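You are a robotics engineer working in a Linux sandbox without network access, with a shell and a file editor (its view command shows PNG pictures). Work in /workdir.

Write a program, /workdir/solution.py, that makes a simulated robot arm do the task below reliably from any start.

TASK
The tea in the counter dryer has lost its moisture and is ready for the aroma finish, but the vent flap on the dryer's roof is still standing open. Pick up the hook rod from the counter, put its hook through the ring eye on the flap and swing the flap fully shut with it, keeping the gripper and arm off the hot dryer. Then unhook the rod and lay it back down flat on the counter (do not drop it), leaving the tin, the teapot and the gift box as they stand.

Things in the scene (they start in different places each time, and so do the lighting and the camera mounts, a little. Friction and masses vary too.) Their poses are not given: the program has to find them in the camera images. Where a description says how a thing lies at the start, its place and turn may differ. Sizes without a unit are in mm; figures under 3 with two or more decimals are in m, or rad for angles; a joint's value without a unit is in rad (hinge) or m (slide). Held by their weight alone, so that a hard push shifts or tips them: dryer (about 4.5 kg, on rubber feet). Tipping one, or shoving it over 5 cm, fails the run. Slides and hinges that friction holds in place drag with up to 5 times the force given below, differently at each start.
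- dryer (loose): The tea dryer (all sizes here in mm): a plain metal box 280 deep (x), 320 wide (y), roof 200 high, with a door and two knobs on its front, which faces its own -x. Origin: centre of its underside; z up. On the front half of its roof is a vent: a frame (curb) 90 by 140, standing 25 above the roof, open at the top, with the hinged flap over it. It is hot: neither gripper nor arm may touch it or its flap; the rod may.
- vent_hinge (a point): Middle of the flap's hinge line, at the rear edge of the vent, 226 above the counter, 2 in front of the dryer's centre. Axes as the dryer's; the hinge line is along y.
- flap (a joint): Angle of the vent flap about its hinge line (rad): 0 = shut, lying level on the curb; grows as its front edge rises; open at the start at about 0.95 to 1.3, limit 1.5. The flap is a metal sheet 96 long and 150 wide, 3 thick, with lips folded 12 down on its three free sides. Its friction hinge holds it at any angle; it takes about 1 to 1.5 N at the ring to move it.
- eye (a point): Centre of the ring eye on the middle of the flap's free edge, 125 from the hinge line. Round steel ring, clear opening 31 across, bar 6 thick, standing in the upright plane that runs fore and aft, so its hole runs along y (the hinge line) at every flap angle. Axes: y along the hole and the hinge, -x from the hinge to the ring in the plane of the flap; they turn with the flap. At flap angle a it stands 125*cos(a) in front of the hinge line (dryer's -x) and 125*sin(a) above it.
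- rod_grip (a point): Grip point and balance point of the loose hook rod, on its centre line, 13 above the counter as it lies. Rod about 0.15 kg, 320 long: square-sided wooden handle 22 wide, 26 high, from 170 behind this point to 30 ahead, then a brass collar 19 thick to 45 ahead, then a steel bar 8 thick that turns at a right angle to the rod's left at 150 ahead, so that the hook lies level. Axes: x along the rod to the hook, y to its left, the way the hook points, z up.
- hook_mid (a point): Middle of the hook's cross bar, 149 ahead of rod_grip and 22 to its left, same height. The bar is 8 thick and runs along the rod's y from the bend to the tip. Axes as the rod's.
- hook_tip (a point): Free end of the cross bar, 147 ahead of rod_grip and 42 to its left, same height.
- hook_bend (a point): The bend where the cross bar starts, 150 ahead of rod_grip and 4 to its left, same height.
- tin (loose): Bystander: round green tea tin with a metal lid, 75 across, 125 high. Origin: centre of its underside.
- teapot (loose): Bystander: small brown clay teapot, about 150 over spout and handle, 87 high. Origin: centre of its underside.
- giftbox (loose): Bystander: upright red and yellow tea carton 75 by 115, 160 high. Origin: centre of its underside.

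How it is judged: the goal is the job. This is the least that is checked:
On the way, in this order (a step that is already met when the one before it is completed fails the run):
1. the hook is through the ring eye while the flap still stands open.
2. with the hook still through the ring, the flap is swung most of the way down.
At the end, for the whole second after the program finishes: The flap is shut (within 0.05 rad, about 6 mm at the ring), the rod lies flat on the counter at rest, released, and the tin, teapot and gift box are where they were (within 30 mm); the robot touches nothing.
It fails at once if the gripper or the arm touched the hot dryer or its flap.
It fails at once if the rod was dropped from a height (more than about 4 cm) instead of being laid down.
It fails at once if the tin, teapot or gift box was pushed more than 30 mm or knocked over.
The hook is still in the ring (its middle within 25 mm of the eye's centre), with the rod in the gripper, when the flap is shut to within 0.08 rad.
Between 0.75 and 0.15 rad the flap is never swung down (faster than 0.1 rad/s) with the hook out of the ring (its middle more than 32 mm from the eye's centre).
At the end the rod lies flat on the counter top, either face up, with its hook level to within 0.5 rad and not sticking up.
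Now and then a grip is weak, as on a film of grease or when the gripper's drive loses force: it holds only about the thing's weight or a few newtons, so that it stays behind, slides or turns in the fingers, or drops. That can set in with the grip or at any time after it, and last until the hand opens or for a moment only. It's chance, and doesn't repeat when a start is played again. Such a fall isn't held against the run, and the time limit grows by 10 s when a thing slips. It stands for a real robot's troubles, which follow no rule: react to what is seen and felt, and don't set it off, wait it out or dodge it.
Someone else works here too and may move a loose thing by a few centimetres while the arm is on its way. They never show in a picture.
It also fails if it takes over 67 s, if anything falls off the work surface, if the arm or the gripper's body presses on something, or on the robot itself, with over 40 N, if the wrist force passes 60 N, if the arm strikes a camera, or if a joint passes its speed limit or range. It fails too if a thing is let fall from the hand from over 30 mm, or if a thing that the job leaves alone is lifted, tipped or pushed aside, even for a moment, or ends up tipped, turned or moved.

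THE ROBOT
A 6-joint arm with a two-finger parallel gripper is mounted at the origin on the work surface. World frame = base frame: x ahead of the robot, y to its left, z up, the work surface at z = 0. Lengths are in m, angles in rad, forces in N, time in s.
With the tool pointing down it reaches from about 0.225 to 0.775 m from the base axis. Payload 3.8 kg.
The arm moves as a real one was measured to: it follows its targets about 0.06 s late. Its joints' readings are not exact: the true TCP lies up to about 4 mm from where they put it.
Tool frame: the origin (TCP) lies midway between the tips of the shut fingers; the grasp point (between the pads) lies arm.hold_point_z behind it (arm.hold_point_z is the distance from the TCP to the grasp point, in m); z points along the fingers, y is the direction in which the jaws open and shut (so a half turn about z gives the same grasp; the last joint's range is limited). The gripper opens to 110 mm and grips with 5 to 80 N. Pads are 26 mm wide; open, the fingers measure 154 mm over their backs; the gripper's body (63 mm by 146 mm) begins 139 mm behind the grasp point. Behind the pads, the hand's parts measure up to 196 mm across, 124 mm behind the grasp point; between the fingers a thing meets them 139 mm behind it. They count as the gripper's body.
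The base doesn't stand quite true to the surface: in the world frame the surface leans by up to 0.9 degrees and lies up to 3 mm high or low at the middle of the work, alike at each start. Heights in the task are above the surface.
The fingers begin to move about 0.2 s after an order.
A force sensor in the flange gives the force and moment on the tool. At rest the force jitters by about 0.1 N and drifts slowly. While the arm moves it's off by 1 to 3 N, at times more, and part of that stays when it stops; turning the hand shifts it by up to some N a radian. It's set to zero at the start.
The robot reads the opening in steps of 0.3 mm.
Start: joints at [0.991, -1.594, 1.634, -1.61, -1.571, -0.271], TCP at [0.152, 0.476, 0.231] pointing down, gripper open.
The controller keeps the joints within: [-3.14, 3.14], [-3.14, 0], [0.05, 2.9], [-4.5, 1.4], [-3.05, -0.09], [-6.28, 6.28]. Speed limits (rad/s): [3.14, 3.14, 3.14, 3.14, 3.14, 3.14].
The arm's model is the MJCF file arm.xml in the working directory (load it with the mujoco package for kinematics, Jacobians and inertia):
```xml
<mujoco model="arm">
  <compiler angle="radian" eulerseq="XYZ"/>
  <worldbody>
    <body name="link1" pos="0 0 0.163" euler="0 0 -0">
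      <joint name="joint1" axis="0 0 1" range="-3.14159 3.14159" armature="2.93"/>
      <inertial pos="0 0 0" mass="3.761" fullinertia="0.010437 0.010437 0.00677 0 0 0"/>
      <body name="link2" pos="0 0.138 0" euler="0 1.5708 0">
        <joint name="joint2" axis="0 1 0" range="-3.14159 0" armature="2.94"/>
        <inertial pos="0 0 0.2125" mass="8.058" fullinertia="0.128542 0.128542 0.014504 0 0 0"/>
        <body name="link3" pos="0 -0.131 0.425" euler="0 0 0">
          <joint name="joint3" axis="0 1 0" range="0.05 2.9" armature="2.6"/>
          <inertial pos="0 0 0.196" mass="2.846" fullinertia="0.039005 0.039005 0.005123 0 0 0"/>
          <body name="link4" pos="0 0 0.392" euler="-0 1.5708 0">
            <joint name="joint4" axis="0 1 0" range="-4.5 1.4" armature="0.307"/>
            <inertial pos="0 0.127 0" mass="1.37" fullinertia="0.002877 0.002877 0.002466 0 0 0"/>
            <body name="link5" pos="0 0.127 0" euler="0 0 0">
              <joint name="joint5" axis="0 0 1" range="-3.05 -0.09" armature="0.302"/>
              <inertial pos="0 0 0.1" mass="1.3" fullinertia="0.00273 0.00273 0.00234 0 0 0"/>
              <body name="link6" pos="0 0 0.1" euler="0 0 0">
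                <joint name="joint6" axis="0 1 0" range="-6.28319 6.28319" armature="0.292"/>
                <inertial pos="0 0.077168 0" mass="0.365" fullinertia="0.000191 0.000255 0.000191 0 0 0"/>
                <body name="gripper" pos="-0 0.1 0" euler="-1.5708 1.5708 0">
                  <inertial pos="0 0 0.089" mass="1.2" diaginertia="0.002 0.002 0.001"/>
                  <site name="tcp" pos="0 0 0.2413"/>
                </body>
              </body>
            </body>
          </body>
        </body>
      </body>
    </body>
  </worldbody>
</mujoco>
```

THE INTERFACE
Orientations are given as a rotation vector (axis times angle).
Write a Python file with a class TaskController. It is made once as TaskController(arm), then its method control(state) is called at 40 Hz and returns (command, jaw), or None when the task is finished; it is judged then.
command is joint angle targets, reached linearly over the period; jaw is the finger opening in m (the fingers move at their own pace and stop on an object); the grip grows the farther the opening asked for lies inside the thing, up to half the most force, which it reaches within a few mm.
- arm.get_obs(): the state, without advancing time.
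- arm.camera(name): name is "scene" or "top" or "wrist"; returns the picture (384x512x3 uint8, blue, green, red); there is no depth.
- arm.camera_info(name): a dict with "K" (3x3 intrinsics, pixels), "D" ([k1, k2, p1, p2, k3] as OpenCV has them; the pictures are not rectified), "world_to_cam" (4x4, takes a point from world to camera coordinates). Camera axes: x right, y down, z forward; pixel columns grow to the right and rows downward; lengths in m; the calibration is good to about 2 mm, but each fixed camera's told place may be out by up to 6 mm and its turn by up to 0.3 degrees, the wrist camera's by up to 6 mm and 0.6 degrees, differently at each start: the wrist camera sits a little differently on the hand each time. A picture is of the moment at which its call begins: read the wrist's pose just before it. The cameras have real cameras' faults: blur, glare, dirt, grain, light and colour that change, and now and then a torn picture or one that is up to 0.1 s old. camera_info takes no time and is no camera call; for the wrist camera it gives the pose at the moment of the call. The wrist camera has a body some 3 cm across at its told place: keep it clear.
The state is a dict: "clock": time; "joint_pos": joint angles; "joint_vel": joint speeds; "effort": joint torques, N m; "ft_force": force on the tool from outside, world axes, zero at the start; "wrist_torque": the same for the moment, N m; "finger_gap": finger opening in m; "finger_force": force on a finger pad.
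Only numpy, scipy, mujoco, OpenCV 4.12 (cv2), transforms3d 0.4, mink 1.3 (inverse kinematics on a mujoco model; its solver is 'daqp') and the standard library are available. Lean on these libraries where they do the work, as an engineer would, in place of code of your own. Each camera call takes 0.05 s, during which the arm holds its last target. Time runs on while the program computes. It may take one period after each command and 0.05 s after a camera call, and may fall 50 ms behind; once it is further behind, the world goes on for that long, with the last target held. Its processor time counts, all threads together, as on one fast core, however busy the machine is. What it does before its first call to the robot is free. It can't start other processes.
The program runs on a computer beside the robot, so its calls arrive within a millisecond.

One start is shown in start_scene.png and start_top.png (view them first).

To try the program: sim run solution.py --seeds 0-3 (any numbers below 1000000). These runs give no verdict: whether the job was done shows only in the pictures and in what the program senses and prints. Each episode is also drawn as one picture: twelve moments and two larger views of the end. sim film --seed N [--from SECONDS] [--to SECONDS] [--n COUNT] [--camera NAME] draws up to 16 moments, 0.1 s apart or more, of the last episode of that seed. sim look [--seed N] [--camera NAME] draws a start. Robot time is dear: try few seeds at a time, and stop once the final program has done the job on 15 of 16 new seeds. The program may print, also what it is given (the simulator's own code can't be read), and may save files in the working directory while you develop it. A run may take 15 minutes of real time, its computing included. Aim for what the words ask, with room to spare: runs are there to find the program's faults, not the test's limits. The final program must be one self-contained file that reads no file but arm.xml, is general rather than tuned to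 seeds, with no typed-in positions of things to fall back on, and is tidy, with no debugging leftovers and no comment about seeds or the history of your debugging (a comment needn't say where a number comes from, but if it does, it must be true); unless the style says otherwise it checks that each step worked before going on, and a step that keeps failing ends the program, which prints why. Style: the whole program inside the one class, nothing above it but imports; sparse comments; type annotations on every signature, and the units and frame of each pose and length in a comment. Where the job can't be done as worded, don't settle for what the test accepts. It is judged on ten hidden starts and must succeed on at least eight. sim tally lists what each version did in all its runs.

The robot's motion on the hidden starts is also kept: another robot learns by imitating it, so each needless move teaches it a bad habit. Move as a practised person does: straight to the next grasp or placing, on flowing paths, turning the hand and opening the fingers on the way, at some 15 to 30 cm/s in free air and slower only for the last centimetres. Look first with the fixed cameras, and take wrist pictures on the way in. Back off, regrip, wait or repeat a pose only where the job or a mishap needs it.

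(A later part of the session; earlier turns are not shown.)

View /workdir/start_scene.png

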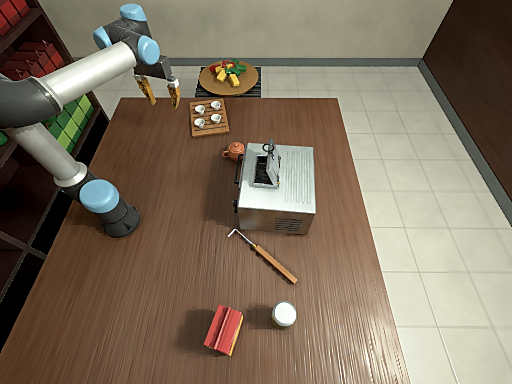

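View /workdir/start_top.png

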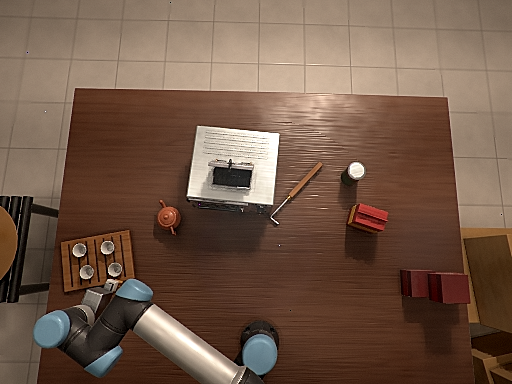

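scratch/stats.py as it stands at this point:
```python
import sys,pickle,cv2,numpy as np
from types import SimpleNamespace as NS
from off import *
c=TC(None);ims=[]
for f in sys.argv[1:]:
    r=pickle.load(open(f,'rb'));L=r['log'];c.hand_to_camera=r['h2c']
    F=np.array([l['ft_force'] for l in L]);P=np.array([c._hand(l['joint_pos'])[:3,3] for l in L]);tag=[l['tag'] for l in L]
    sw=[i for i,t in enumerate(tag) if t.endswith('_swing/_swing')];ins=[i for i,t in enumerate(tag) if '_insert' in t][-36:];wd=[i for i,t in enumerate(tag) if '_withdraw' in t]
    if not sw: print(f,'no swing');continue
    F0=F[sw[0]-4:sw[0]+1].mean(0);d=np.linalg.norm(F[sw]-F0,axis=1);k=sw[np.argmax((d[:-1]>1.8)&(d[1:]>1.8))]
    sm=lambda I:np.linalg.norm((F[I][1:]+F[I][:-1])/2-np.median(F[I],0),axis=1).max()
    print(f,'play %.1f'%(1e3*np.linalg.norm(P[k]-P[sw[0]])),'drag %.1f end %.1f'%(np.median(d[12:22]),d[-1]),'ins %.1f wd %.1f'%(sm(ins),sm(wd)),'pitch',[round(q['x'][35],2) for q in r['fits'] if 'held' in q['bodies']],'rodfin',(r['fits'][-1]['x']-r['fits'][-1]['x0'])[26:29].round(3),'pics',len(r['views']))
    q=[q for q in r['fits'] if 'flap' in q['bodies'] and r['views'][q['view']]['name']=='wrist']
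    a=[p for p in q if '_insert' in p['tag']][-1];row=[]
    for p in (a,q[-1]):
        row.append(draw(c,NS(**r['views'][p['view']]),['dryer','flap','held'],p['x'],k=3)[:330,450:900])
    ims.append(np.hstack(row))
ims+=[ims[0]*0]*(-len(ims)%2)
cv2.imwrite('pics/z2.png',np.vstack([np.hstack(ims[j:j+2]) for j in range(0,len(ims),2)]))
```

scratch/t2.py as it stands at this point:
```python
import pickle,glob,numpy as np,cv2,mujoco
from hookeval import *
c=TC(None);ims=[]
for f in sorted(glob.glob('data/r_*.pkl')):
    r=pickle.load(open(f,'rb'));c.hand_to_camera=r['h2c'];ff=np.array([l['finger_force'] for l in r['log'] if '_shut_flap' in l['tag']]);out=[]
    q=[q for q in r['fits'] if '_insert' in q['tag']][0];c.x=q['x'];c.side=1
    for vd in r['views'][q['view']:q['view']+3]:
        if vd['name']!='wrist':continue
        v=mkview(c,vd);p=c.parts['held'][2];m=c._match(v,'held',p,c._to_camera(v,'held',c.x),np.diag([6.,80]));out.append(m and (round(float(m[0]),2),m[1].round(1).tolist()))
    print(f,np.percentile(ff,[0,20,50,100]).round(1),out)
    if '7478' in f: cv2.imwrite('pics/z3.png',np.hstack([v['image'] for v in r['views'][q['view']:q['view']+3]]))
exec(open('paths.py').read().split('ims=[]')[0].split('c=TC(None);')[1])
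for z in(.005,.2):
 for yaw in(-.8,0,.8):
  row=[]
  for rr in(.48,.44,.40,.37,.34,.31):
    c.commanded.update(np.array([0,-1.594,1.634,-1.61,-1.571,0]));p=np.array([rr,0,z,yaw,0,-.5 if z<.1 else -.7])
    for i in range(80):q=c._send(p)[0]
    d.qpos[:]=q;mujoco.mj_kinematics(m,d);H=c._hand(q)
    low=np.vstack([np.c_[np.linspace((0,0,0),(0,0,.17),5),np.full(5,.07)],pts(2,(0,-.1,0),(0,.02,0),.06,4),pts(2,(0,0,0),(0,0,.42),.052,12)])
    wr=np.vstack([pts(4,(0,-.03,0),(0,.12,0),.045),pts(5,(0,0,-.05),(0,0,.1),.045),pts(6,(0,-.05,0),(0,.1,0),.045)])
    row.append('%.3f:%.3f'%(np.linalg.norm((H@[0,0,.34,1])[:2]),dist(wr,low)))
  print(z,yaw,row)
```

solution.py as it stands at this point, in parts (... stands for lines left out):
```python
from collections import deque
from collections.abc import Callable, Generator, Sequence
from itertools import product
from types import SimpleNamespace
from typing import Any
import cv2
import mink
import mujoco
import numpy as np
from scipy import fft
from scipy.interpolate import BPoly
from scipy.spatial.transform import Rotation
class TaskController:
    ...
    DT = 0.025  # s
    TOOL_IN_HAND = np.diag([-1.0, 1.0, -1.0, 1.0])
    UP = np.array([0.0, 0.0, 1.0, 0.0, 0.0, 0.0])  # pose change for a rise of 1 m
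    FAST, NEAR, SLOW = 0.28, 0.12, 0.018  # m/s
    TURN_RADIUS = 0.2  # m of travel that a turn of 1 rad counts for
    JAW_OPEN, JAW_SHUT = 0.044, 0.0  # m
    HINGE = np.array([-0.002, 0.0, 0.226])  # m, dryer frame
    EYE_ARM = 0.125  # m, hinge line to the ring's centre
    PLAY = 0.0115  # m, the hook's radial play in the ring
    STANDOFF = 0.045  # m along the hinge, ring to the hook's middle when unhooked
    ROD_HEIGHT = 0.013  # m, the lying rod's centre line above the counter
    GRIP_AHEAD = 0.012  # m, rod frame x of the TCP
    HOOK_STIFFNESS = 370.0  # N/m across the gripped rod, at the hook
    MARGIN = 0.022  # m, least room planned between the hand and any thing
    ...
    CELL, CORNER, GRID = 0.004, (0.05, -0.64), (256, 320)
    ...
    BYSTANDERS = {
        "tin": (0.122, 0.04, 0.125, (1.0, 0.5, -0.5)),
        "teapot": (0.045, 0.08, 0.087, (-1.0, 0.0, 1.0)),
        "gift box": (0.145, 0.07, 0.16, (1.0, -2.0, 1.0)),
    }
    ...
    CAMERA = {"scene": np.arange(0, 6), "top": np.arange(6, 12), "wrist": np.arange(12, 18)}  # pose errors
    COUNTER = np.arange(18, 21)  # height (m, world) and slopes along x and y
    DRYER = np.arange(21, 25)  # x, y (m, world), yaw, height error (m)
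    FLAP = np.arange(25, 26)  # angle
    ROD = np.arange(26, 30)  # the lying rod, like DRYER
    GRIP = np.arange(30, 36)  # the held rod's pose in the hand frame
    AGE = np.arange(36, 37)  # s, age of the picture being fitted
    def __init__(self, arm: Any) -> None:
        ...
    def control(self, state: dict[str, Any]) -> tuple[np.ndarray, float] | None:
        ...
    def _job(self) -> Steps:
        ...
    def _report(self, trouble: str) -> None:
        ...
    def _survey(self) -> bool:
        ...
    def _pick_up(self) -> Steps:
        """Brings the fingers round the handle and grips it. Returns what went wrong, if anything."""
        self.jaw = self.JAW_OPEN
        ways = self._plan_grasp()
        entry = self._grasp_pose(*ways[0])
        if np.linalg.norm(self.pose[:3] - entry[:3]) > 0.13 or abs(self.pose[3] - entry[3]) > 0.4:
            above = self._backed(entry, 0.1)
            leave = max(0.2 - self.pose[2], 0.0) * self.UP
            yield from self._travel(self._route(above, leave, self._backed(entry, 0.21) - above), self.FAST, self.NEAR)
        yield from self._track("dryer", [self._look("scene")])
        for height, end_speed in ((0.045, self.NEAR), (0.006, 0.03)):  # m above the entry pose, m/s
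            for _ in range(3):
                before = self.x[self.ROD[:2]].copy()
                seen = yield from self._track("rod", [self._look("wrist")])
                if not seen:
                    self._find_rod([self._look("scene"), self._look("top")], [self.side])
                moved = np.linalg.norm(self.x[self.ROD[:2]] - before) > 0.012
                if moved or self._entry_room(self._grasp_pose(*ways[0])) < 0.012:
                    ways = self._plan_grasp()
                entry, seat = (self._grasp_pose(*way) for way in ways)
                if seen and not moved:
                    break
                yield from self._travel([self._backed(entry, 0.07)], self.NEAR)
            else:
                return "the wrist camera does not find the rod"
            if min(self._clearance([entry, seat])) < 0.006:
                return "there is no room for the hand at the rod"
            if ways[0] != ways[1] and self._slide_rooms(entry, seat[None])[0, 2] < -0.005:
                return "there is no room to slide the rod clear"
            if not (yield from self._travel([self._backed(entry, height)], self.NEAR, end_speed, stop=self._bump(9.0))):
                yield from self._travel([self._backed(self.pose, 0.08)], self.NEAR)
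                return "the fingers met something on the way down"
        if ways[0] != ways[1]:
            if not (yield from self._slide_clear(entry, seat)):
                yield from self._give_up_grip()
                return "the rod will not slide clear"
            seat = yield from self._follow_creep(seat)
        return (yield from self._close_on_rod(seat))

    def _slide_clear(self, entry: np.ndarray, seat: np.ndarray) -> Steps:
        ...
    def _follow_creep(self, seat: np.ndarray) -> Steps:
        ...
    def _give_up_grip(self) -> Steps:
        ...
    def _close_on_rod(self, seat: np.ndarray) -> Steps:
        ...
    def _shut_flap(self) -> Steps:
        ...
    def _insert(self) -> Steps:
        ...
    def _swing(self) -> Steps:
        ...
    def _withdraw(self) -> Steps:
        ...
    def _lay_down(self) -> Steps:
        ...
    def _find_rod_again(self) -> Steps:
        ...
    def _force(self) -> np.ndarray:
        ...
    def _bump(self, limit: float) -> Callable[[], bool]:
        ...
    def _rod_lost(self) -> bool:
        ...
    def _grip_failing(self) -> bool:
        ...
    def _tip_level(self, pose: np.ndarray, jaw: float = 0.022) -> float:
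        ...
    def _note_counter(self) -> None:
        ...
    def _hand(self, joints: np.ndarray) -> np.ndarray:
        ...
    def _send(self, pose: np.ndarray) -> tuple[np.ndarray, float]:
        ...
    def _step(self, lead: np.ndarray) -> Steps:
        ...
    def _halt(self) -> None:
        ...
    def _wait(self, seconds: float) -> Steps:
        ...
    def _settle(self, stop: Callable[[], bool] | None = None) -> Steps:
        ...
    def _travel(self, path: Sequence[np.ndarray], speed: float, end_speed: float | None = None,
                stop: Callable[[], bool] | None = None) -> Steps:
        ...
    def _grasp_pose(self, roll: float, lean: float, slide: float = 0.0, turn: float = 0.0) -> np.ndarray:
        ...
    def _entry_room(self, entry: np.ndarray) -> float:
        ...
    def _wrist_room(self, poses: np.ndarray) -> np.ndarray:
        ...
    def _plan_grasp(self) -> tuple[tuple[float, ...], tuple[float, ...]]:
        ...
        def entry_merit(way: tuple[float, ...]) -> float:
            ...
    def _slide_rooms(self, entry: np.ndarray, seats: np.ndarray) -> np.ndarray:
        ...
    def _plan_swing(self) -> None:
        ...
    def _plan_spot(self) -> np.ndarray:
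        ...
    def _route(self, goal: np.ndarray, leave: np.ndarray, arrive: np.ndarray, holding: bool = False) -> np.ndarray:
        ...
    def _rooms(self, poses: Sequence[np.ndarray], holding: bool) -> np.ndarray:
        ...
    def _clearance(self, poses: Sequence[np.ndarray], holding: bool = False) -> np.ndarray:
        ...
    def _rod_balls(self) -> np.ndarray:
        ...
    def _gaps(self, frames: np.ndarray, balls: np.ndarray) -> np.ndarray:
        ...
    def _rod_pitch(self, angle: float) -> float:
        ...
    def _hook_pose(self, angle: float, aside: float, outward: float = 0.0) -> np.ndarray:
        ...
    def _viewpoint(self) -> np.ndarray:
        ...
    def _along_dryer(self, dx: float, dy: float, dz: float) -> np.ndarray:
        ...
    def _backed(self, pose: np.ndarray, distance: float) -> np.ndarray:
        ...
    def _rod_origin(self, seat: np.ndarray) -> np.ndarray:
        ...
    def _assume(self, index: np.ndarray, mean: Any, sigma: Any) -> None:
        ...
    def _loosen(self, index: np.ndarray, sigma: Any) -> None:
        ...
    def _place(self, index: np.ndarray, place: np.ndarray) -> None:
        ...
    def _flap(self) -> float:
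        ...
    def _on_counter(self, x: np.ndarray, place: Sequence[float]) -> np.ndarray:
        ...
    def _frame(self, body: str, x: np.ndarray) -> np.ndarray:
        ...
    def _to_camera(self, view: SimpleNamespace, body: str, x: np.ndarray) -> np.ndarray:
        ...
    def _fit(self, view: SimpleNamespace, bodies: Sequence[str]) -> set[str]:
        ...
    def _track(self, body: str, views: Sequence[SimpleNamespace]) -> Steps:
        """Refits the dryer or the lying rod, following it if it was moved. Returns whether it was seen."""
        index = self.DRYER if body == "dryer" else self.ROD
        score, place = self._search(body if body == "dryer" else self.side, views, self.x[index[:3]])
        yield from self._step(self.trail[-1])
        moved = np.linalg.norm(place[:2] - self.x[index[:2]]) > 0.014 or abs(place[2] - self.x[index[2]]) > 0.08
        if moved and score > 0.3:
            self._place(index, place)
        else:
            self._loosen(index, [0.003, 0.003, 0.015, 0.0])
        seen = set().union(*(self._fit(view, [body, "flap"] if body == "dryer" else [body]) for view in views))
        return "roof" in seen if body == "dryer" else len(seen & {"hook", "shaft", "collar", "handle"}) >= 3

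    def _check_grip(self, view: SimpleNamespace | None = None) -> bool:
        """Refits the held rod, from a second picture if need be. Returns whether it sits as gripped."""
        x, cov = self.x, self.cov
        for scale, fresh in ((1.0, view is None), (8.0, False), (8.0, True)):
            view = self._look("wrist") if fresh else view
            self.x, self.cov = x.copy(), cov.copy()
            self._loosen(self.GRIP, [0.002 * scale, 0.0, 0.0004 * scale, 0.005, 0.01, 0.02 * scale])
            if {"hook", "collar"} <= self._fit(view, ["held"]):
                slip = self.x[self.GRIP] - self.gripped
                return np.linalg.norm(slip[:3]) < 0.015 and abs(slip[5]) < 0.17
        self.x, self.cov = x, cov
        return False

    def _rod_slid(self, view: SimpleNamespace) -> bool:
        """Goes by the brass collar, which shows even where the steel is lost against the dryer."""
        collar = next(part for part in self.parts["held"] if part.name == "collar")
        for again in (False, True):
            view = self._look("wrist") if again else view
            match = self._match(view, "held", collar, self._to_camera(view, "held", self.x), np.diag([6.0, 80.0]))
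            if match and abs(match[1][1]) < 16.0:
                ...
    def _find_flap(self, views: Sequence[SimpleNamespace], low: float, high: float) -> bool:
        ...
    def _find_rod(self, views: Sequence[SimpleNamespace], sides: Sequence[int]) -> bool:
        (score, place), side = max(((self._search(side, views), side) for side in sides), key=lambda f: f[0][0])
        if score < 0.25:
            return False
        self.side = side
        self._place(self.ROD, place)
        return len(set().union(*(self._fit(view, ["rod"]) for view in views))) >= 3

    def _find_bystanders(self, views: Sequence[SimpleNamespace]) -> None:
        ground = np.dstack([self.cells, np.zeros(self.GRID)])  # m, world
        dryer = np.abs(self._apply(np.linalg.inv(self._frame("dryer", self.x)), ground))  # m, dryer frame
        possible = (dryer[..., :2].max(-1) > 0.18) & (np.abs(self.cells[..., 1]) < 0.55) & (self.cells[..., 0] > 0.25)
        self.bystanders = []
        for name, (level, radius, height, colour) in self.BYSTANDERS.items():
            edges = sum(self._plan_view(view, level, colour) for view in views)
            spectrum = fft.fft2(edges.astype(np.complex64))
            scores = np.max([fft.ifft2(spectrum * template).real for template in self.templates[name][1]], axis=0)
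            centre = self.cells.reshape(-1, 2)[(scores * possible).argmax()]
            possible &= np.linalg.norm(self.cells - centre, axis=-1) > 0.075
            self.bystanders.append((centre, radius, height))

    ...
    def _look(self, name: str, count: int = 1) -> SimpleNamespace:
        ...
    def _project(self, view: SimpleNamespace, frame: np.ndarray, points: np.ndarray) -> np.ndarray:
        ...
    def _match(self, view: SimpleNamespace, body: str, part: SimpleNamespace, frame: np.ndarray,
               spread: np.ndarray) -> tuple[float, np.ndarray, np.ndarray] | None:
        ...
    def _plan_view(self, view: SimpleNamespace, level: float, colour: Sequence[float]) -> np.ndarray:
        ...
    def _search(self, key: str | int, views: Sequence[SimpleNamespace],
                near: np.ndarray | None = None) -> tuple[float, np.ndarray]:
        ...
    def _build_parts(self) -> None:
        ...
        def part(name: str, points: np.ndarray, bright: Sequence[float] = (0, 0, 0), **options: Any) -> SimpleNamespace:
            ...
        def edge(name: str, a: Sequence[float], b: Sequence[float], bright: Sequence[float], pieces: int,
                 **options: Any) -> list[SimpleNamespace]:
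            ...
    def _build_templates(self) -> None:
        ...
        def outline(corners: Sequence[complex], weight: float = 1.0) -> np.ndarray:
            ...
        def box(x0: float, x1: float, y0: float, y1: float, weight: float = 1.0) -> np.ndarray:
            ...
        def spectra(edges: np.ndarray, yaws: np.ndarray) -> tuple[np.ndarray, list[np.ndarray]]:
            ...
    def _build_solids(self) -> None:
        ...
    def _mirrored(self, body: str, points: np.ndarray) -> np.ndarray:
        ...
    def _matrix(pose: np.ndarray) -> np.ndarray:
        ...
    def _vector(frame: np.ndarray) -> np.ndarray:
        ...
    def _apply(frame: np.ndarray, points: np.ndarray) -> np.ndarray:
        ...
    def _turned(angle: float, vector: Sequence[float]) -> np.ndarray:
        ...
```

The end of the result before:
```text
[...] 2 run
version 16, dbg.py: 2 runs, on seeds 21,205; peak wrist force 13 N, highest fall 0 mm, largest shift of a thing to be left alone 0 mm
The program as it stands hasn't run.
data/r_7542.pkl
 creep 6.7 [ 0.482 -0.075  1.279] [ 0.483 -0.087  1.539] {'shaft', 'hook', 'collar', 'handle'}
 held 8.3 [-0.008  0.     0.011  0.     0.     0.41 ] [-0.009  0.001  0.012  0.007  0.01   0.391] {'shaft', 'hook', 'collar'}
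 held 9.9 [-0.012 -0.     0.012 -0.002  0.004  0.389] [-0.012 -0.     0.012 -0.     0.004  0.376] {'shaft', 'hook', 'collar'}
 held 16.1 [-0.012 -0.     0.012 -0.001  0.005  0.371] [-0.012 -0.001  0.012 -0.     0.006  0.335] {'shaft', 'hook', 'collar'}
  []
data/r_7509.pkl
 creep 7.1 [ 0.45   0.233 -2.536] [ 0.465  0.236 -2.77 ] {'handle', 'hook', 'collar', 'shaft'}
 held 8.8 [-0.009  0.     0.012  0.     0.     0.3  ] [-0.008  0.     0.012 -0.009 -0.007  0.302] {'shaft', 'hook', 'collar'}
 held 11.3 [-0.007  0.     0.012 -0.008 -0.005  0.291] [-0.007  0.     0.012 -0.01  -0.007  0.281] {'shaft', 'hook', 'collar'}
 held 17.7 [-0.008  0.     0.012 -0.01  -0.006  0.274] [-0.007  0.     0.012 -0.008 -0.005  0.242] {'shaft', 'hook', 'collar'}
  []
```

```bash
cd /workdir && python - <<'E'
s=open('solution.py').read()
a='''            if ways[0] != ways[1] and self._slide_rooms(entry, seat[None])[0, 2] < -0.005:
'''
assert a in s
s=s.replace(a,'''            hand_room, _, rod_room = self._slide_rooms(entry, seat[None])[0]
            if ways[0] != ways[1] and (hand_room < 0.004 or rod_room < -0.005):
''')
open('solution.py','w').write(s)
E
PYTHONPATH=scratch:.:$PYTHONPATH python scratch/stats.py data/r_7542.pkl data/r_7509.pkl; python - <<'E'
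import pickle,numpy as np
np.set_printoptions(precision=3,suppress=True,linewidth=200)
r=pickle.load(open('/workdir/data/r_7542.pkl','rb'));L=r['log']
S=[l for l in L if '_swing' in l['tag'] or '_withdraw' in l['tag']];F0=np.array(S[0]['ft_force'])
for l in S[48::3]:print(round(l['clock'],2),l['tag'][-22:],l['cmd'][[0,1,2,5]],(np.array(l['ft_force'])-F0).round(1))
E
```

View /workdir/pics/z2.png

```text
data/r_7542.pkl play 2.0 drag 4.5 end 7.4 ins 1.1 wd 0.9 pitch [np.float64(0.39), np.float64(0.38), np.float64(0.33)] rodfin [0.    0.    0.055] pics 16
data/r_7509.pkl play 7.8 drag 5.8 end 12.2 ins 1.0 wd 1.3 pitch [np.float64(0.3), np.float64(0.28), np.float64(0.24)] rodfin [-0.     0.     0.005] pics 16
13.12 hut_flap/_swing/_swing [ 0.505 -0.137  0.205 -0.535] [ 1.8 -0.7  3.3]
13.2 hut_flap/_swing/_swing [ 0.505 -0.137  0.194 -0.553] [ 1.2 -0.7  2.4]
13.28 hut_flap/_swing/_swing [ 0.505 -0.137  0.186 -0.564] [ 0.  -0.6  2. ]
13.35 hut_flap/_swing/_swing [ 0.505 -0.137  0.18  -0.564] [0.3 0.2 2.3]
13.43 hut_flap/_swing/_swing [ 0.506 -0.137  0.175 -0.564] [-0.6  0.2  3.3]
13.5 hut_flap/_swing/_swing [ 0.506 -0.137  0.171 -0.564] [-1.   0.5  3.2]
13.57 hut_flap/_swing/_swing [ 0.506 -0.137  0.168 -0.564] [-1.3  0.3  3.4]
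13.65 hut_flap/_swing/_swing [ 0.506 -0.137  0.165 -0.564] [ 0.1 -0.3  4.3]
13.72 hut_flap/_swing/_swing [ 0.507 -0.137  0.162 -0.564] [0.6 0.  4.6]
13.8 hut_flap/_swing/_swing [ 0.507 -0.137  0.158 -0.564] [0.9 0.3 5.1]
13.88 hut_flap/_swing/_swing [ 0.507 -0.137  0.155 -0.564] [ 2.5 -0.4  5.9]
14.0 g/_swing/_travel/_step [ 0.507 -0.137  0.154 -0.564] [ 4.1 -0.3  6.1]
14.07 g/_swing/_travel/_step [ 0.507 -0.137  0.154 -0.564] [2.3 0.1 6. ]
14.15 g/_swing/_travel/_step [ 0.507 -0.137  0.157 -0.564] [ 0.4 -0.   3.4]
14.22 g/_swing/_travel/_step [ 0.507 -0.137  0.161 -0.564] [-0.3 -0.2  0.6]
14.3 g/_swing/_travel/_step [ 0.507 -0.137  0.166 -0.564] [-0.4 -0.3  0.3]
14.38 /_withdraw/_wait/_step [ 0.506 -0.137  0.171 -0.564] [-0.6 -0.7 -0.7]
14.45 withdraw/_travel/_step [ 0.505 -0.137  0.175 -0.564] [-0.9 -0.4 -0.2]
14.53 withdraw/_travel/_step [ 0.505 -0.138  0.177 -0.564] [-0.9 -0.  -0. ]
14.6 withdraw/_travel/_step [ 0.504 -0.141  0.177 -0.564] [-0.2 -0.1 -0.3]
14.68 withdraw/_travel/_step [ 0.503 -0.147  0.177 -0.564] [-0.6  0.8 -0.7]
14.75 withdraw/_travel/_step [ 0.502 -0.153  0.177 -0.564] [-0.9 -0.6 -1. ]
14.82 withdraw/_travel/_step [ 0.501 -0.159  0.177 -0.564] [-0.9 -0.4 -0.8]
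14.9 withdraw/_travel/_step [ 0.5   -0.165  0.177 -0.564] [-0.4 -0.6 -0.3]
14.97 withdraw/_travel/_step [ 0.499 -0.169  0.177 -0.564] [-0.6 -0.2 -0.3]
15.05 withdraw/_travel/_step [ 0.498 -0.173  0.177 -0.564] [-0.5  0.2 -0.3]
```

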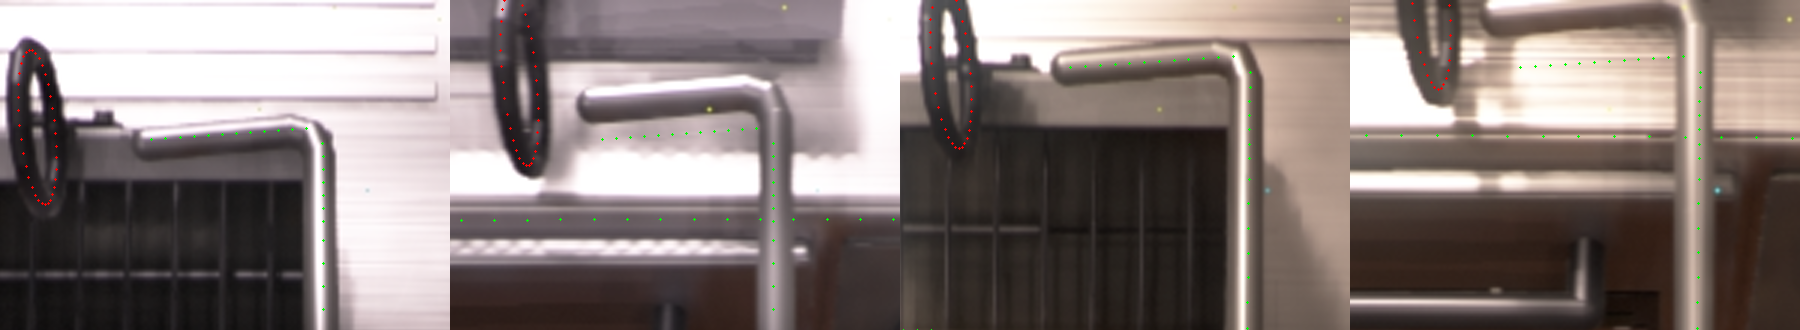

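```bash
cd /workdir && sim run solution.py --seeds 300-307 | grep -v drawn; sim tally | tail -1
```

```text
seed 300: ran (20.67 s, 0.17 s of it while the program computed)
  peaks (forces smoothed over 0.04 s; joint_speed as a share of its limit): {'wrist_N': 14.76, 'joint_speed': 0.67}; upsets: ['rod was moved 15 mm at 2.1 s']
  printed:
    Done: the flap is shut and the rod lies on the counter.
seed 301: ran (19.84 s, 0.19 s of it while the program computed)
  peaks (forces smoothed over 0.04 s; joint_speed as a share of its limit): {'wrist_N': 14.0, 'joint_speed': 0.31}; upsets: ['rod was moved 23 mm at 2.0 s']
  printed:
    Done: the flap is shut and the rod lies on the counter.
seed 302: ran (28.98 s, 0.13 s of it while the program computed)
  peaks (forces smoothed over 0.04 s; joint_speed as a share of its limit): {'wrist_N': 9.63, 'joint_speed': 0.71}; upsets: ['rod was moved 35 mm at 2.4 s']
  printed:
    Done: the flap is shut and the rod lies on the counter.
seed 303: ran (19.43 s, 0.18 s of it while the program computed)
  peaks (forces smoothed over 0.04 s; joint_speed as a share of its limit): {'wrist_N': 9.74, 'joint_speed': 0.74}
  printed:
    Done: the flap is shut and the rod lies on the counter.
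seed 304: ran (19.4 s, 0.15 s of it while the program computed)
  peaks (forces smoothed over 0.04 s; joint_speed as a share of its limit): {'wrist_N': 13.88, 'joint_speed': 0.63}
  printed:
    Done: the flap is shut and the rod lies on the counter.
seed 305: ran (17.21 s, 0.13 s of it while the program computed)
  peaks (forces smoothed over 0.04 s; joint_speed as a share of its limit): {'wrist_N': 13.99, 'joint_speed': 0.76}; upsets: ['rod was moved 32 mm at 1.7 s']
  printed:
    Done: the flap is shut and the rod lies on the counter.
seed 306: ran (21.12 s, 0.3 s of it while the program computed)
  peaks (forces smoothed over 0.04 s; joint_speed as a share of its limit): {'wrist_N': 13.41, 'joint_speed': 0.72}; upsets: ['rod was moved 31 mm at 3.3 s']
  printed:
    Done: the flap is shut and the rod lies on the counter.
seed 307: ran (17.92 s, 0.15 s of it while the program computed)
  peaks (forces smoothed over 0.04 s; joint_speed as a share of its limit): {'wrist_N': 10.63, 'joint_speed': 0.76}
  printed:
    Done: the flap is shut and the rod lies on the counter.
8 run
version 17, solution.py as it stands: 8 runs, on seeds 300-307; peak wrist force 15 N, highest fall 0 mm, largest shift of a thing to be left alone 0 mm
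```

View /workdir/pics/film_90_302.png

```bash
cd /workdir && ls pics/film_*_302.png
```

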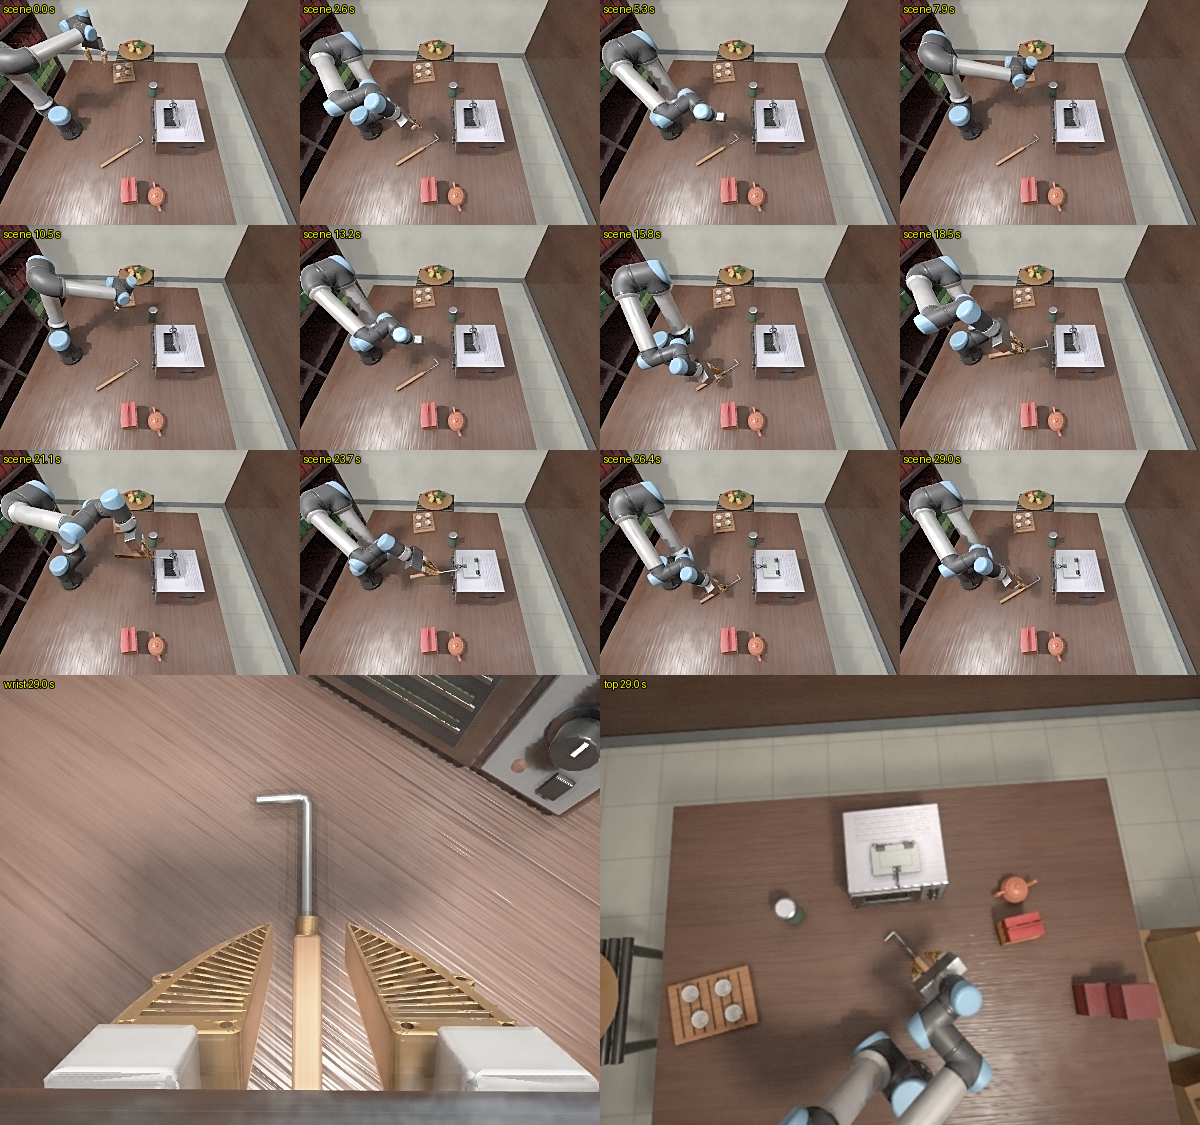

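```text
pics/film_90_302.png
```

```bash
cd /workdir && cp solution.py scratch/v17.py; python scratch/mk.py; sim run dbg.py --seeds 302 | tee /tmp/o; f=$(grep -o 'data/r_[0-9]*.pkl' /tmp/o); python - $f <<'E'
import pickle,sys,numpy as np,cv2
np.set_printoptions(precision=3,suppress=True,linewidth=200)
r=pickle.load(open(sys.argv[1],'rb'))
for e in r['ev']:
    if e[1]=='search' and e[2] in(1,-1):print(round(e[0],2),e[2:])
for q in r['fits']:
    if 'rod' in q['bodies']:print(round(q['t'],2),q['view'],r['views'][q['view']]['name'],q['x0'][26:29],q['x'][26:29],q['seen'])
V=[v['image'] for v in r['views'][3:9]];cv2.imwrite('pics/z.png',np.vstack([np.hstack(V[:3]),np.hstack(V[3:])]))
E
cat scratch/off.py
```

View /workdir/pics/z.png

```text
seed 302: ran (28.54 s, 0.14 s of it while the program computed)
  peaks (forces smoothed over 0.04 s; joint_speed as a share of its limit): {'wrist_N': 11.99, 'joint_speed': 0.72}; upsets: ['rod was moved 35 mm at 2.4 s']
  printed:
    Done: the flap is shut and the rod lies on the counter.
    data/r_7582.pkl flap0 1.16 end 0.009 
seed 302 drawn, picture: /workdir/pics/film_91_302.png
1 run
0.0 (1, (0.6959569454193115, array([ 0.414, -0.16 ,  0.628])), None)
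3.14 (1, (0.22768497467041016, array([ 0.37 , -0.148,  0.628])), array([ 0.415, -0.158,  0.639]))
3.22 (1, (0.3799278140068054, array([ 0.258,  0.524, -2.932])), None)
9.12 (1, (0.0877133458852768, array([ 0.222,  0.528, -3.037])), array([ 0.262,  0.525, -2.944]))
9.19 (1, (0.6468261480331421, array([ 0.374, -0.148,  0.628])), None)
14.92 (1, (0.2843703627586365, array([ 0.382, -0.148,  0.628])), array([ 0.376, -0.144,  0.64 ]))
15.22 (1, (0.3723173439502716, array([ 0.382, -0.144,  0.628])), array([ 0.381, -0.144,  0.638]))
27.17 (1, (0.3856276571750641, array([ 0.386, -0.06 ,  0.628])), array([ 0.385, -0.061,  0.636]))
0.0 0 scene [ 0.414 -0.16   0.628] [ 0.415 -0.158  0.642] {'handle', 'collar', 'end', 'shaft', 'hook'}
0.0 1 top [ 0.415 -0.158  0.642] [ 0.415 -0.158  0.639] {'handle', 'collar', 'end', 'shaft', 'hook'}
3.22 3 wrist [ 0.415 -0.158  0.639] [ 0.402 -0.156  0.671] {'handle'}
3.22 4 scene [ 0.258  0.524 -2.932] [ 0.26   0.521 -2.947] {'end', 'handle'}
3.22 5 top [ 0.26   0.521 -2.947] [ 0.262  0.525 -2.944] {'collar', 'end', 'handle'}
9.19 6 wrist [ 0.262  0.525 -2.944] [ 0.265  0.527 -2.946] {'collar', 'handle'}
9.19 7 scene [ 0.374 -0.148  0.628] [ 0.376 -0.144  0.64 ] {'handle', 'collar', 'end', 'shaft', 'hook'}
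9.19 8 top [ 0.376 -0.144  0.64 ] [ 0.376 -0.144  0.64 ] {'handle', 'collar', 'end', 'shaft', 'hook'}
14.99 9 wrist [ 0.376 -0.144  0.64 ] [ 0.381 -0.144  0.638] {'handle', 'shaft', 'hook'}
15.29 10 wrist [ 0.381 -0.144  0.638] [ 0.382 -0.144  0.641] {'collar', 'handle', 'shaft', 'hook'}
27.24 20 wrist [ 0.385 -0.061  0.636] [ 0.388 -0.06   0.631] {'collar', 'handle', 'shaft', 'hook'}
import pickle,cv2,numpy as np,time
from solution import TaskController as TC
np.set_printoptions(precision=3,suppress=True,linewidth=190)
class Arm:
    def __init__(s,d):s.d=d;s.n=0
    def get_obs(s):return s.d['state']
    def camera_info(s,c):return s.d[c+'_info']
    def camera(s,c):s.n+=1;return s.d[c][s.n%len(s.d[c])]
def draw(c,view,bodies,x=None,k=3):
    im=cv2.resize(np.clip(view.image,0,255).astype(np.uint8),None,fx=k,fy=k,interpolation=cv2.INTER_CUBIC)
    for b in bodies:
        T=c._to_camera(view,b,c.x if x is None else x)
        for p in c.parts[b]:
            for u in c._project(view,T,c._mirrored(b,p.points)):
                if abs(u).max()<2000:cv2.circle(im,tuple(((u+.5)*k-.5).round().astype(int).tolist()),1 if k>1 else 0,(0,255,0) if b!='flap' else (0,0,255),-1)
    return im
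def fresh(c,d):
    c.__init__(Arm(d));c.state=d['state'];h=c._hand(d['state']['joint_pos']);c.pose=c._vector(h);c._halt();c.hand_to_camera=d['wrist_info']['world_to_cam']@h
if __name__=='__main__':
  c=TC(None);out=[];o2=[]
  for i in range(20):
    d=pickle.load(open(f'data/cap{i}.pkl','rb'));fresh(c,d)
    t=time.time();ok=c._survey();t1=time.time();e,s=[c._grasp_pose(*w) for w in c._plan_grasp()];t2=time.time()
    print(i,ok,c.x[c.DRYER],c.x[c.FLAP],c.x[c.ROD],c.x[c.COUNTER],'tilt',e[4:],'slide %.3f'%np.linalg.norm((e-s)[:2]),c._clearance([e,s]),'t %.2f %.3f'%(t1-t,t2-t1))
    v=c._look('scene',2);im=draw(c,v,['dryer','flap','rod'],k=4)
    u=(c._project(v,c._to_camera(v,'dryer',c.x),np.array([[-.03,0,.24]]))[0]*4).astype(int);out.append(im[u[1]-200:u[1]+200,u[0]-220:u[0]+220])
    v=c._look('top',2);im=draw(c,v,['dryer','flap','rod'],k=1)
    for p,r,h in c.bystanders:
        u=c._project(v,c._to_camera(v,'world',c.x),np.array([[*p,h*.8]]))[0];cv2.circle(im,tuple(u.astype(int).tolist()),int(r*270),(255,255,0))
    o2.append(im[50:340,60:470])
  for n,o in(('z',out),('z2',o2)):cv2.imwrite(f'pics/{n}.png',np.vstack([np.hstack(o[j:j+5]) for j in range(0,20,5)]))
```

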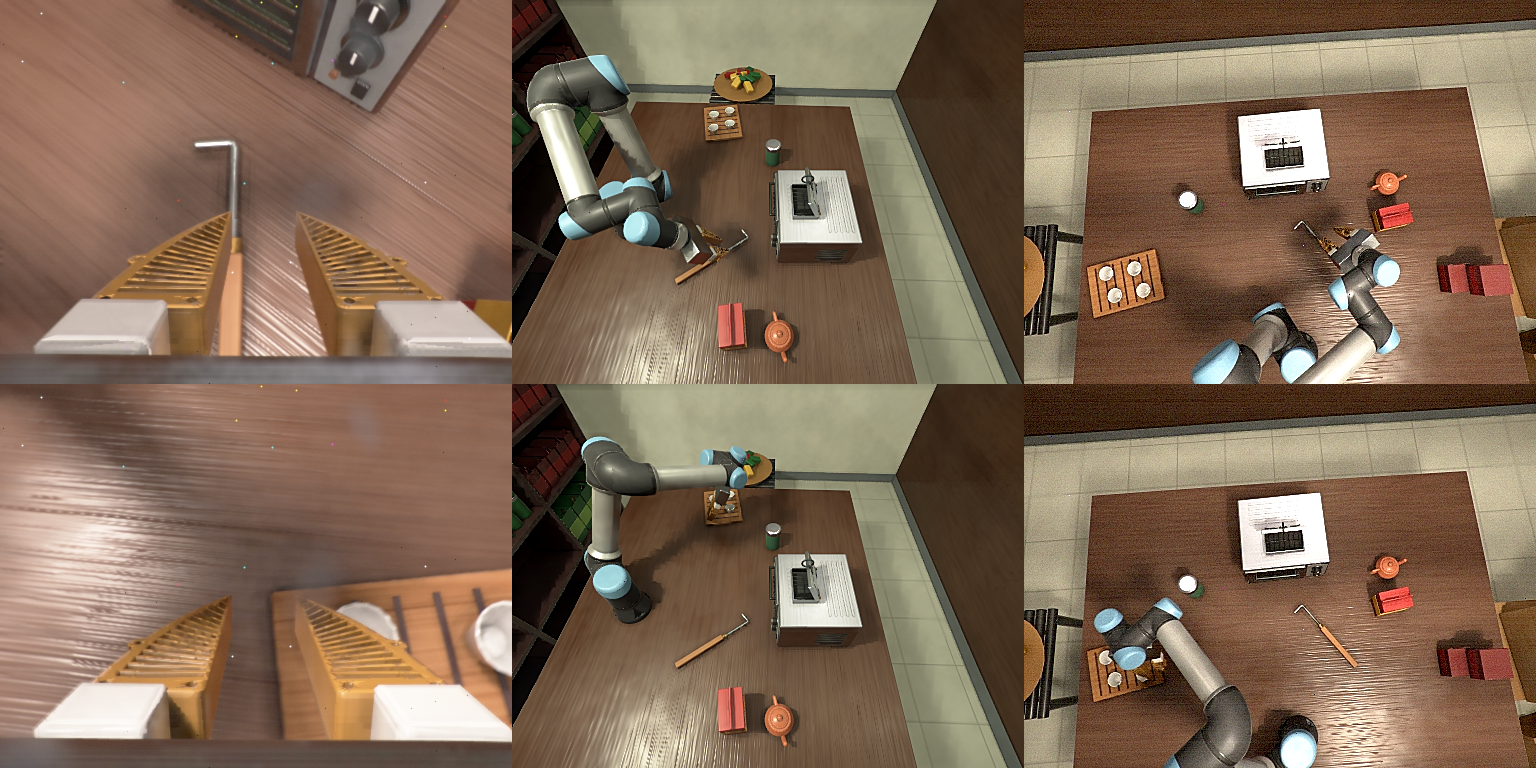

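```bash
cd /workdir && python - <<'E'
s=open('solution.py').read()
def rep(a,b):
    global s
    assert s.count(a)==1,a
    s=s.replace(a,b)
a=s.index('        if moved and score > 0.3:');b=s.index('    def _check_grip')
s=s[:a]+'''        x, cov = self.x, self.cov
        most = 0
        for start in [place, None] if moved and score > (0.3 if body == "dryer" else 0.15) else [None]:
            best = self.x, self.cov
            self.x, self.cov = x.copy(), cov.copy()
            if start is None:
                self._loosen(index, [0.003, 0.003, 0.015, 0.0])
            else:
                self._place(index, start)
            seen = set().union(*(self._fit(view, [body, "flap"] if body == "dryer" else [body]) for view in views))
            found = "roof" in seen if body == "dryer" else len(seen - {"end"}) >= 3
            if found and len(seen) > most:
                most = len(seen)
            else:
                self.x, self.cov = best
        return most > 0

'''+s[b:]
rep('''                seen = yield from self._track("rod", [self._look("wrist")])
                if not seen:
                    self._find_rod([self._look("scene"), self._look("top")], [self.side])
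''','''                seen = yield from self._track("rod", [self._look("wrist")])
                if not seen:
                    yield from self._track("rod", [self._look("scene"), self._look("top")])
''')
a=s.index('        if score < 0.25:');b=s.index('    def _find_bystanders')
s=s[:a]+'''        before = self.x.copy(), self.cov.copy(), self.side
        self.side = side
        self._place(self.ROD, place)
        seen = set().union(*(self._fit(view, ["rod"]) for view in views))
        if score > 0.3 and len(seen) >= 4 and "shaft" in seen:
            return True
        self.x, self.cov, self.side = before
        return False

'''+s[b:]
open('solution.py','w').write(s)
E
cat > scratch/trk.py <<'E'
import pickle,glob,numpy as np,cv2,time
from types import SimpleNamespace as NS
from solution import TaskController as TC
np.set_printoptions(precision=3,suppress=True,linewidth=200)
c=TC(None);c.pose=np.zeros(6);g=np.random.default_rng(0)
def nostep(l):
    return;yield
c._step=nostep;c._halt()
def view(d):
    v=NS(**d);v.image=v.image.astype(np.float32);v.hidden=v.hidden.astype(np.float32);v.fields={}
    for ch,col in (("grey",(.4,.4,.2)),("yellow",(-1.,1.,0.))):
        sm=cv2.GaussianBlur(v.image@np.float32(col),(0,0),1. if v.name=='wrist' else .7);gr=cv2.Sobel(sm,-1,1,0),cv2.Sobel(sm,-1,0,1);sz=cv2.magnitude(*gr)
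        sc=cv2.blur(sz,(9,9))+1.5*float(np.median(sz[::4,::4]))+4;v.fields[ch]=cv2.merge([x/sc for x in gr])
    return v
def run(G):
    try:
        while True:next(G)
    except StopIteration as e:return e.value
res=[];sv=[]
for f in glob.glob('data/r_*.pkl')+glob.glob('scratch/data/r_*.pkl'):
    r=pickle.load(open(f,'rb'));c.hand_to_camera=r['h2c'];Q=[q for q in r['fits'] if q['bodies']==['rod']]
    for q in Q:
        d=r['views'][q['view']];c.side=q.get('side',1)
        if d['name']=='scene':
            c.x,c.cov=q['x0'].copy(),q['c0'].copy();V=[view(d),view(r['views'][q['view']+1])];sc=c._search(c.side,V)[0]
            ok=c._find_rod(V,[c.side]);sv.append(sc)
            if not ok or q['t']>0:print('global',f,round(q['t'],1),round(sc,2),ok,c.x[26:29])
            if not ok:
                c.x,c.cov=Q[1]['x'].copy(),Q[1]['c0'].copy();print('  local',run(c._track('rod',V)),c.x[26:29])
        if d['name']!='wrist' or 'creep' in q['tag']:continue
        v=view(d);c.x,c.cov=q['x0'].copy(),q['c0'].copy()
        if len(q['seen']-{'end'})<3:print('was unseen',f,round(q['t'],1),run(c._track('rod',[v])),c.x[26:29]);continue
        for k in range(5):
            c.x,c.cov=q['x0'].copy(),q['c0'].copy();a=g.uniform(0,6.3);m=0 if k==0 else g.uniform(.008,.04)
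            c.x[26:29]=q['x'][26:29]+[m*np.cos(a),m*np.sin(a),g.normal()*.06*(k>0)]
            ok=run(c._track('rod',[v]));res.append((m,ok,np.linalg.norm(c.x[26:28]-q['x'][26:28])))
R=np.array(res);ok=R[:,1]>0;print(len(R),'seen',ok.mean(),'unmoved seen',ok[R[:,0]==0].mean(),'err',np.percentile(R[ok,2],[50,95,99,100]),'n>8mm',(R[ok,2]>.008).sum());print('global scores',np.sort(sv))
for i in range(20):
    import off;d=pickle.load(open(f'scratch/data/cap{i}.pkl','rb'));e=TC(None) if i==0 else e;off.fresh(e,d);print(int(e._survey()),end='')
E
awk 'length>120' solution.py; OMP_NUM_THREADS=1 PYTHONPATH=scratch:.:$PYTHONPATH python scratch/trk.py
```

```text
was unseen data/r_7582.pkl 3.2 True [ 0.373 -0.145  0.631]
global data/r_7582.pkl 3.2 0.38 False [ 0.258  0.524 -2.932]
  local True [ 0.383 -0.146  0.647]
was unseen data/r_7582.pkl 9.2 False [ 0.262  0.525 -2.944]
global data/r_7582.pkl 9.2 0.65 True [ 0.376 -0.144  0.64 ]
was unseen scratch/data/r_7060.pkl 11.6 False [ 0.387 -0.013  0.793]
global scratch/data/r_7060.pkl 11.6 0.7 True [ 0.434 -0.087  1.301]
global scratch/data/r_7559.pkl 7.7 0.58 True [0.42  0.038 0.516]
was unseen scratch/data/r_7478.pkl 18.5 False [0.429 0.047 0.834]
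global scratch/data/r_7478.pkl 18.5 0.63 True [ 0.468  0.092 -1.184]
540 seen 1.0 unmoved seen 1.0 err [0.001 0.005 0.008 0.012] n>8mm 4
global scores [0.38  0.526 0.58  0.623 0.627 0.63  0.643 0.643 0.647 0.649 0.651 0.667 0.677 0.682 0.682 0.691 0.696 0.699 0.699 0.699 0.702 0.707 0.707 0.708 0.711 0.72  0.733 0.737 0.745 0.753 0.764 0.766 0.775
 0.795]
11111111111111111111
```

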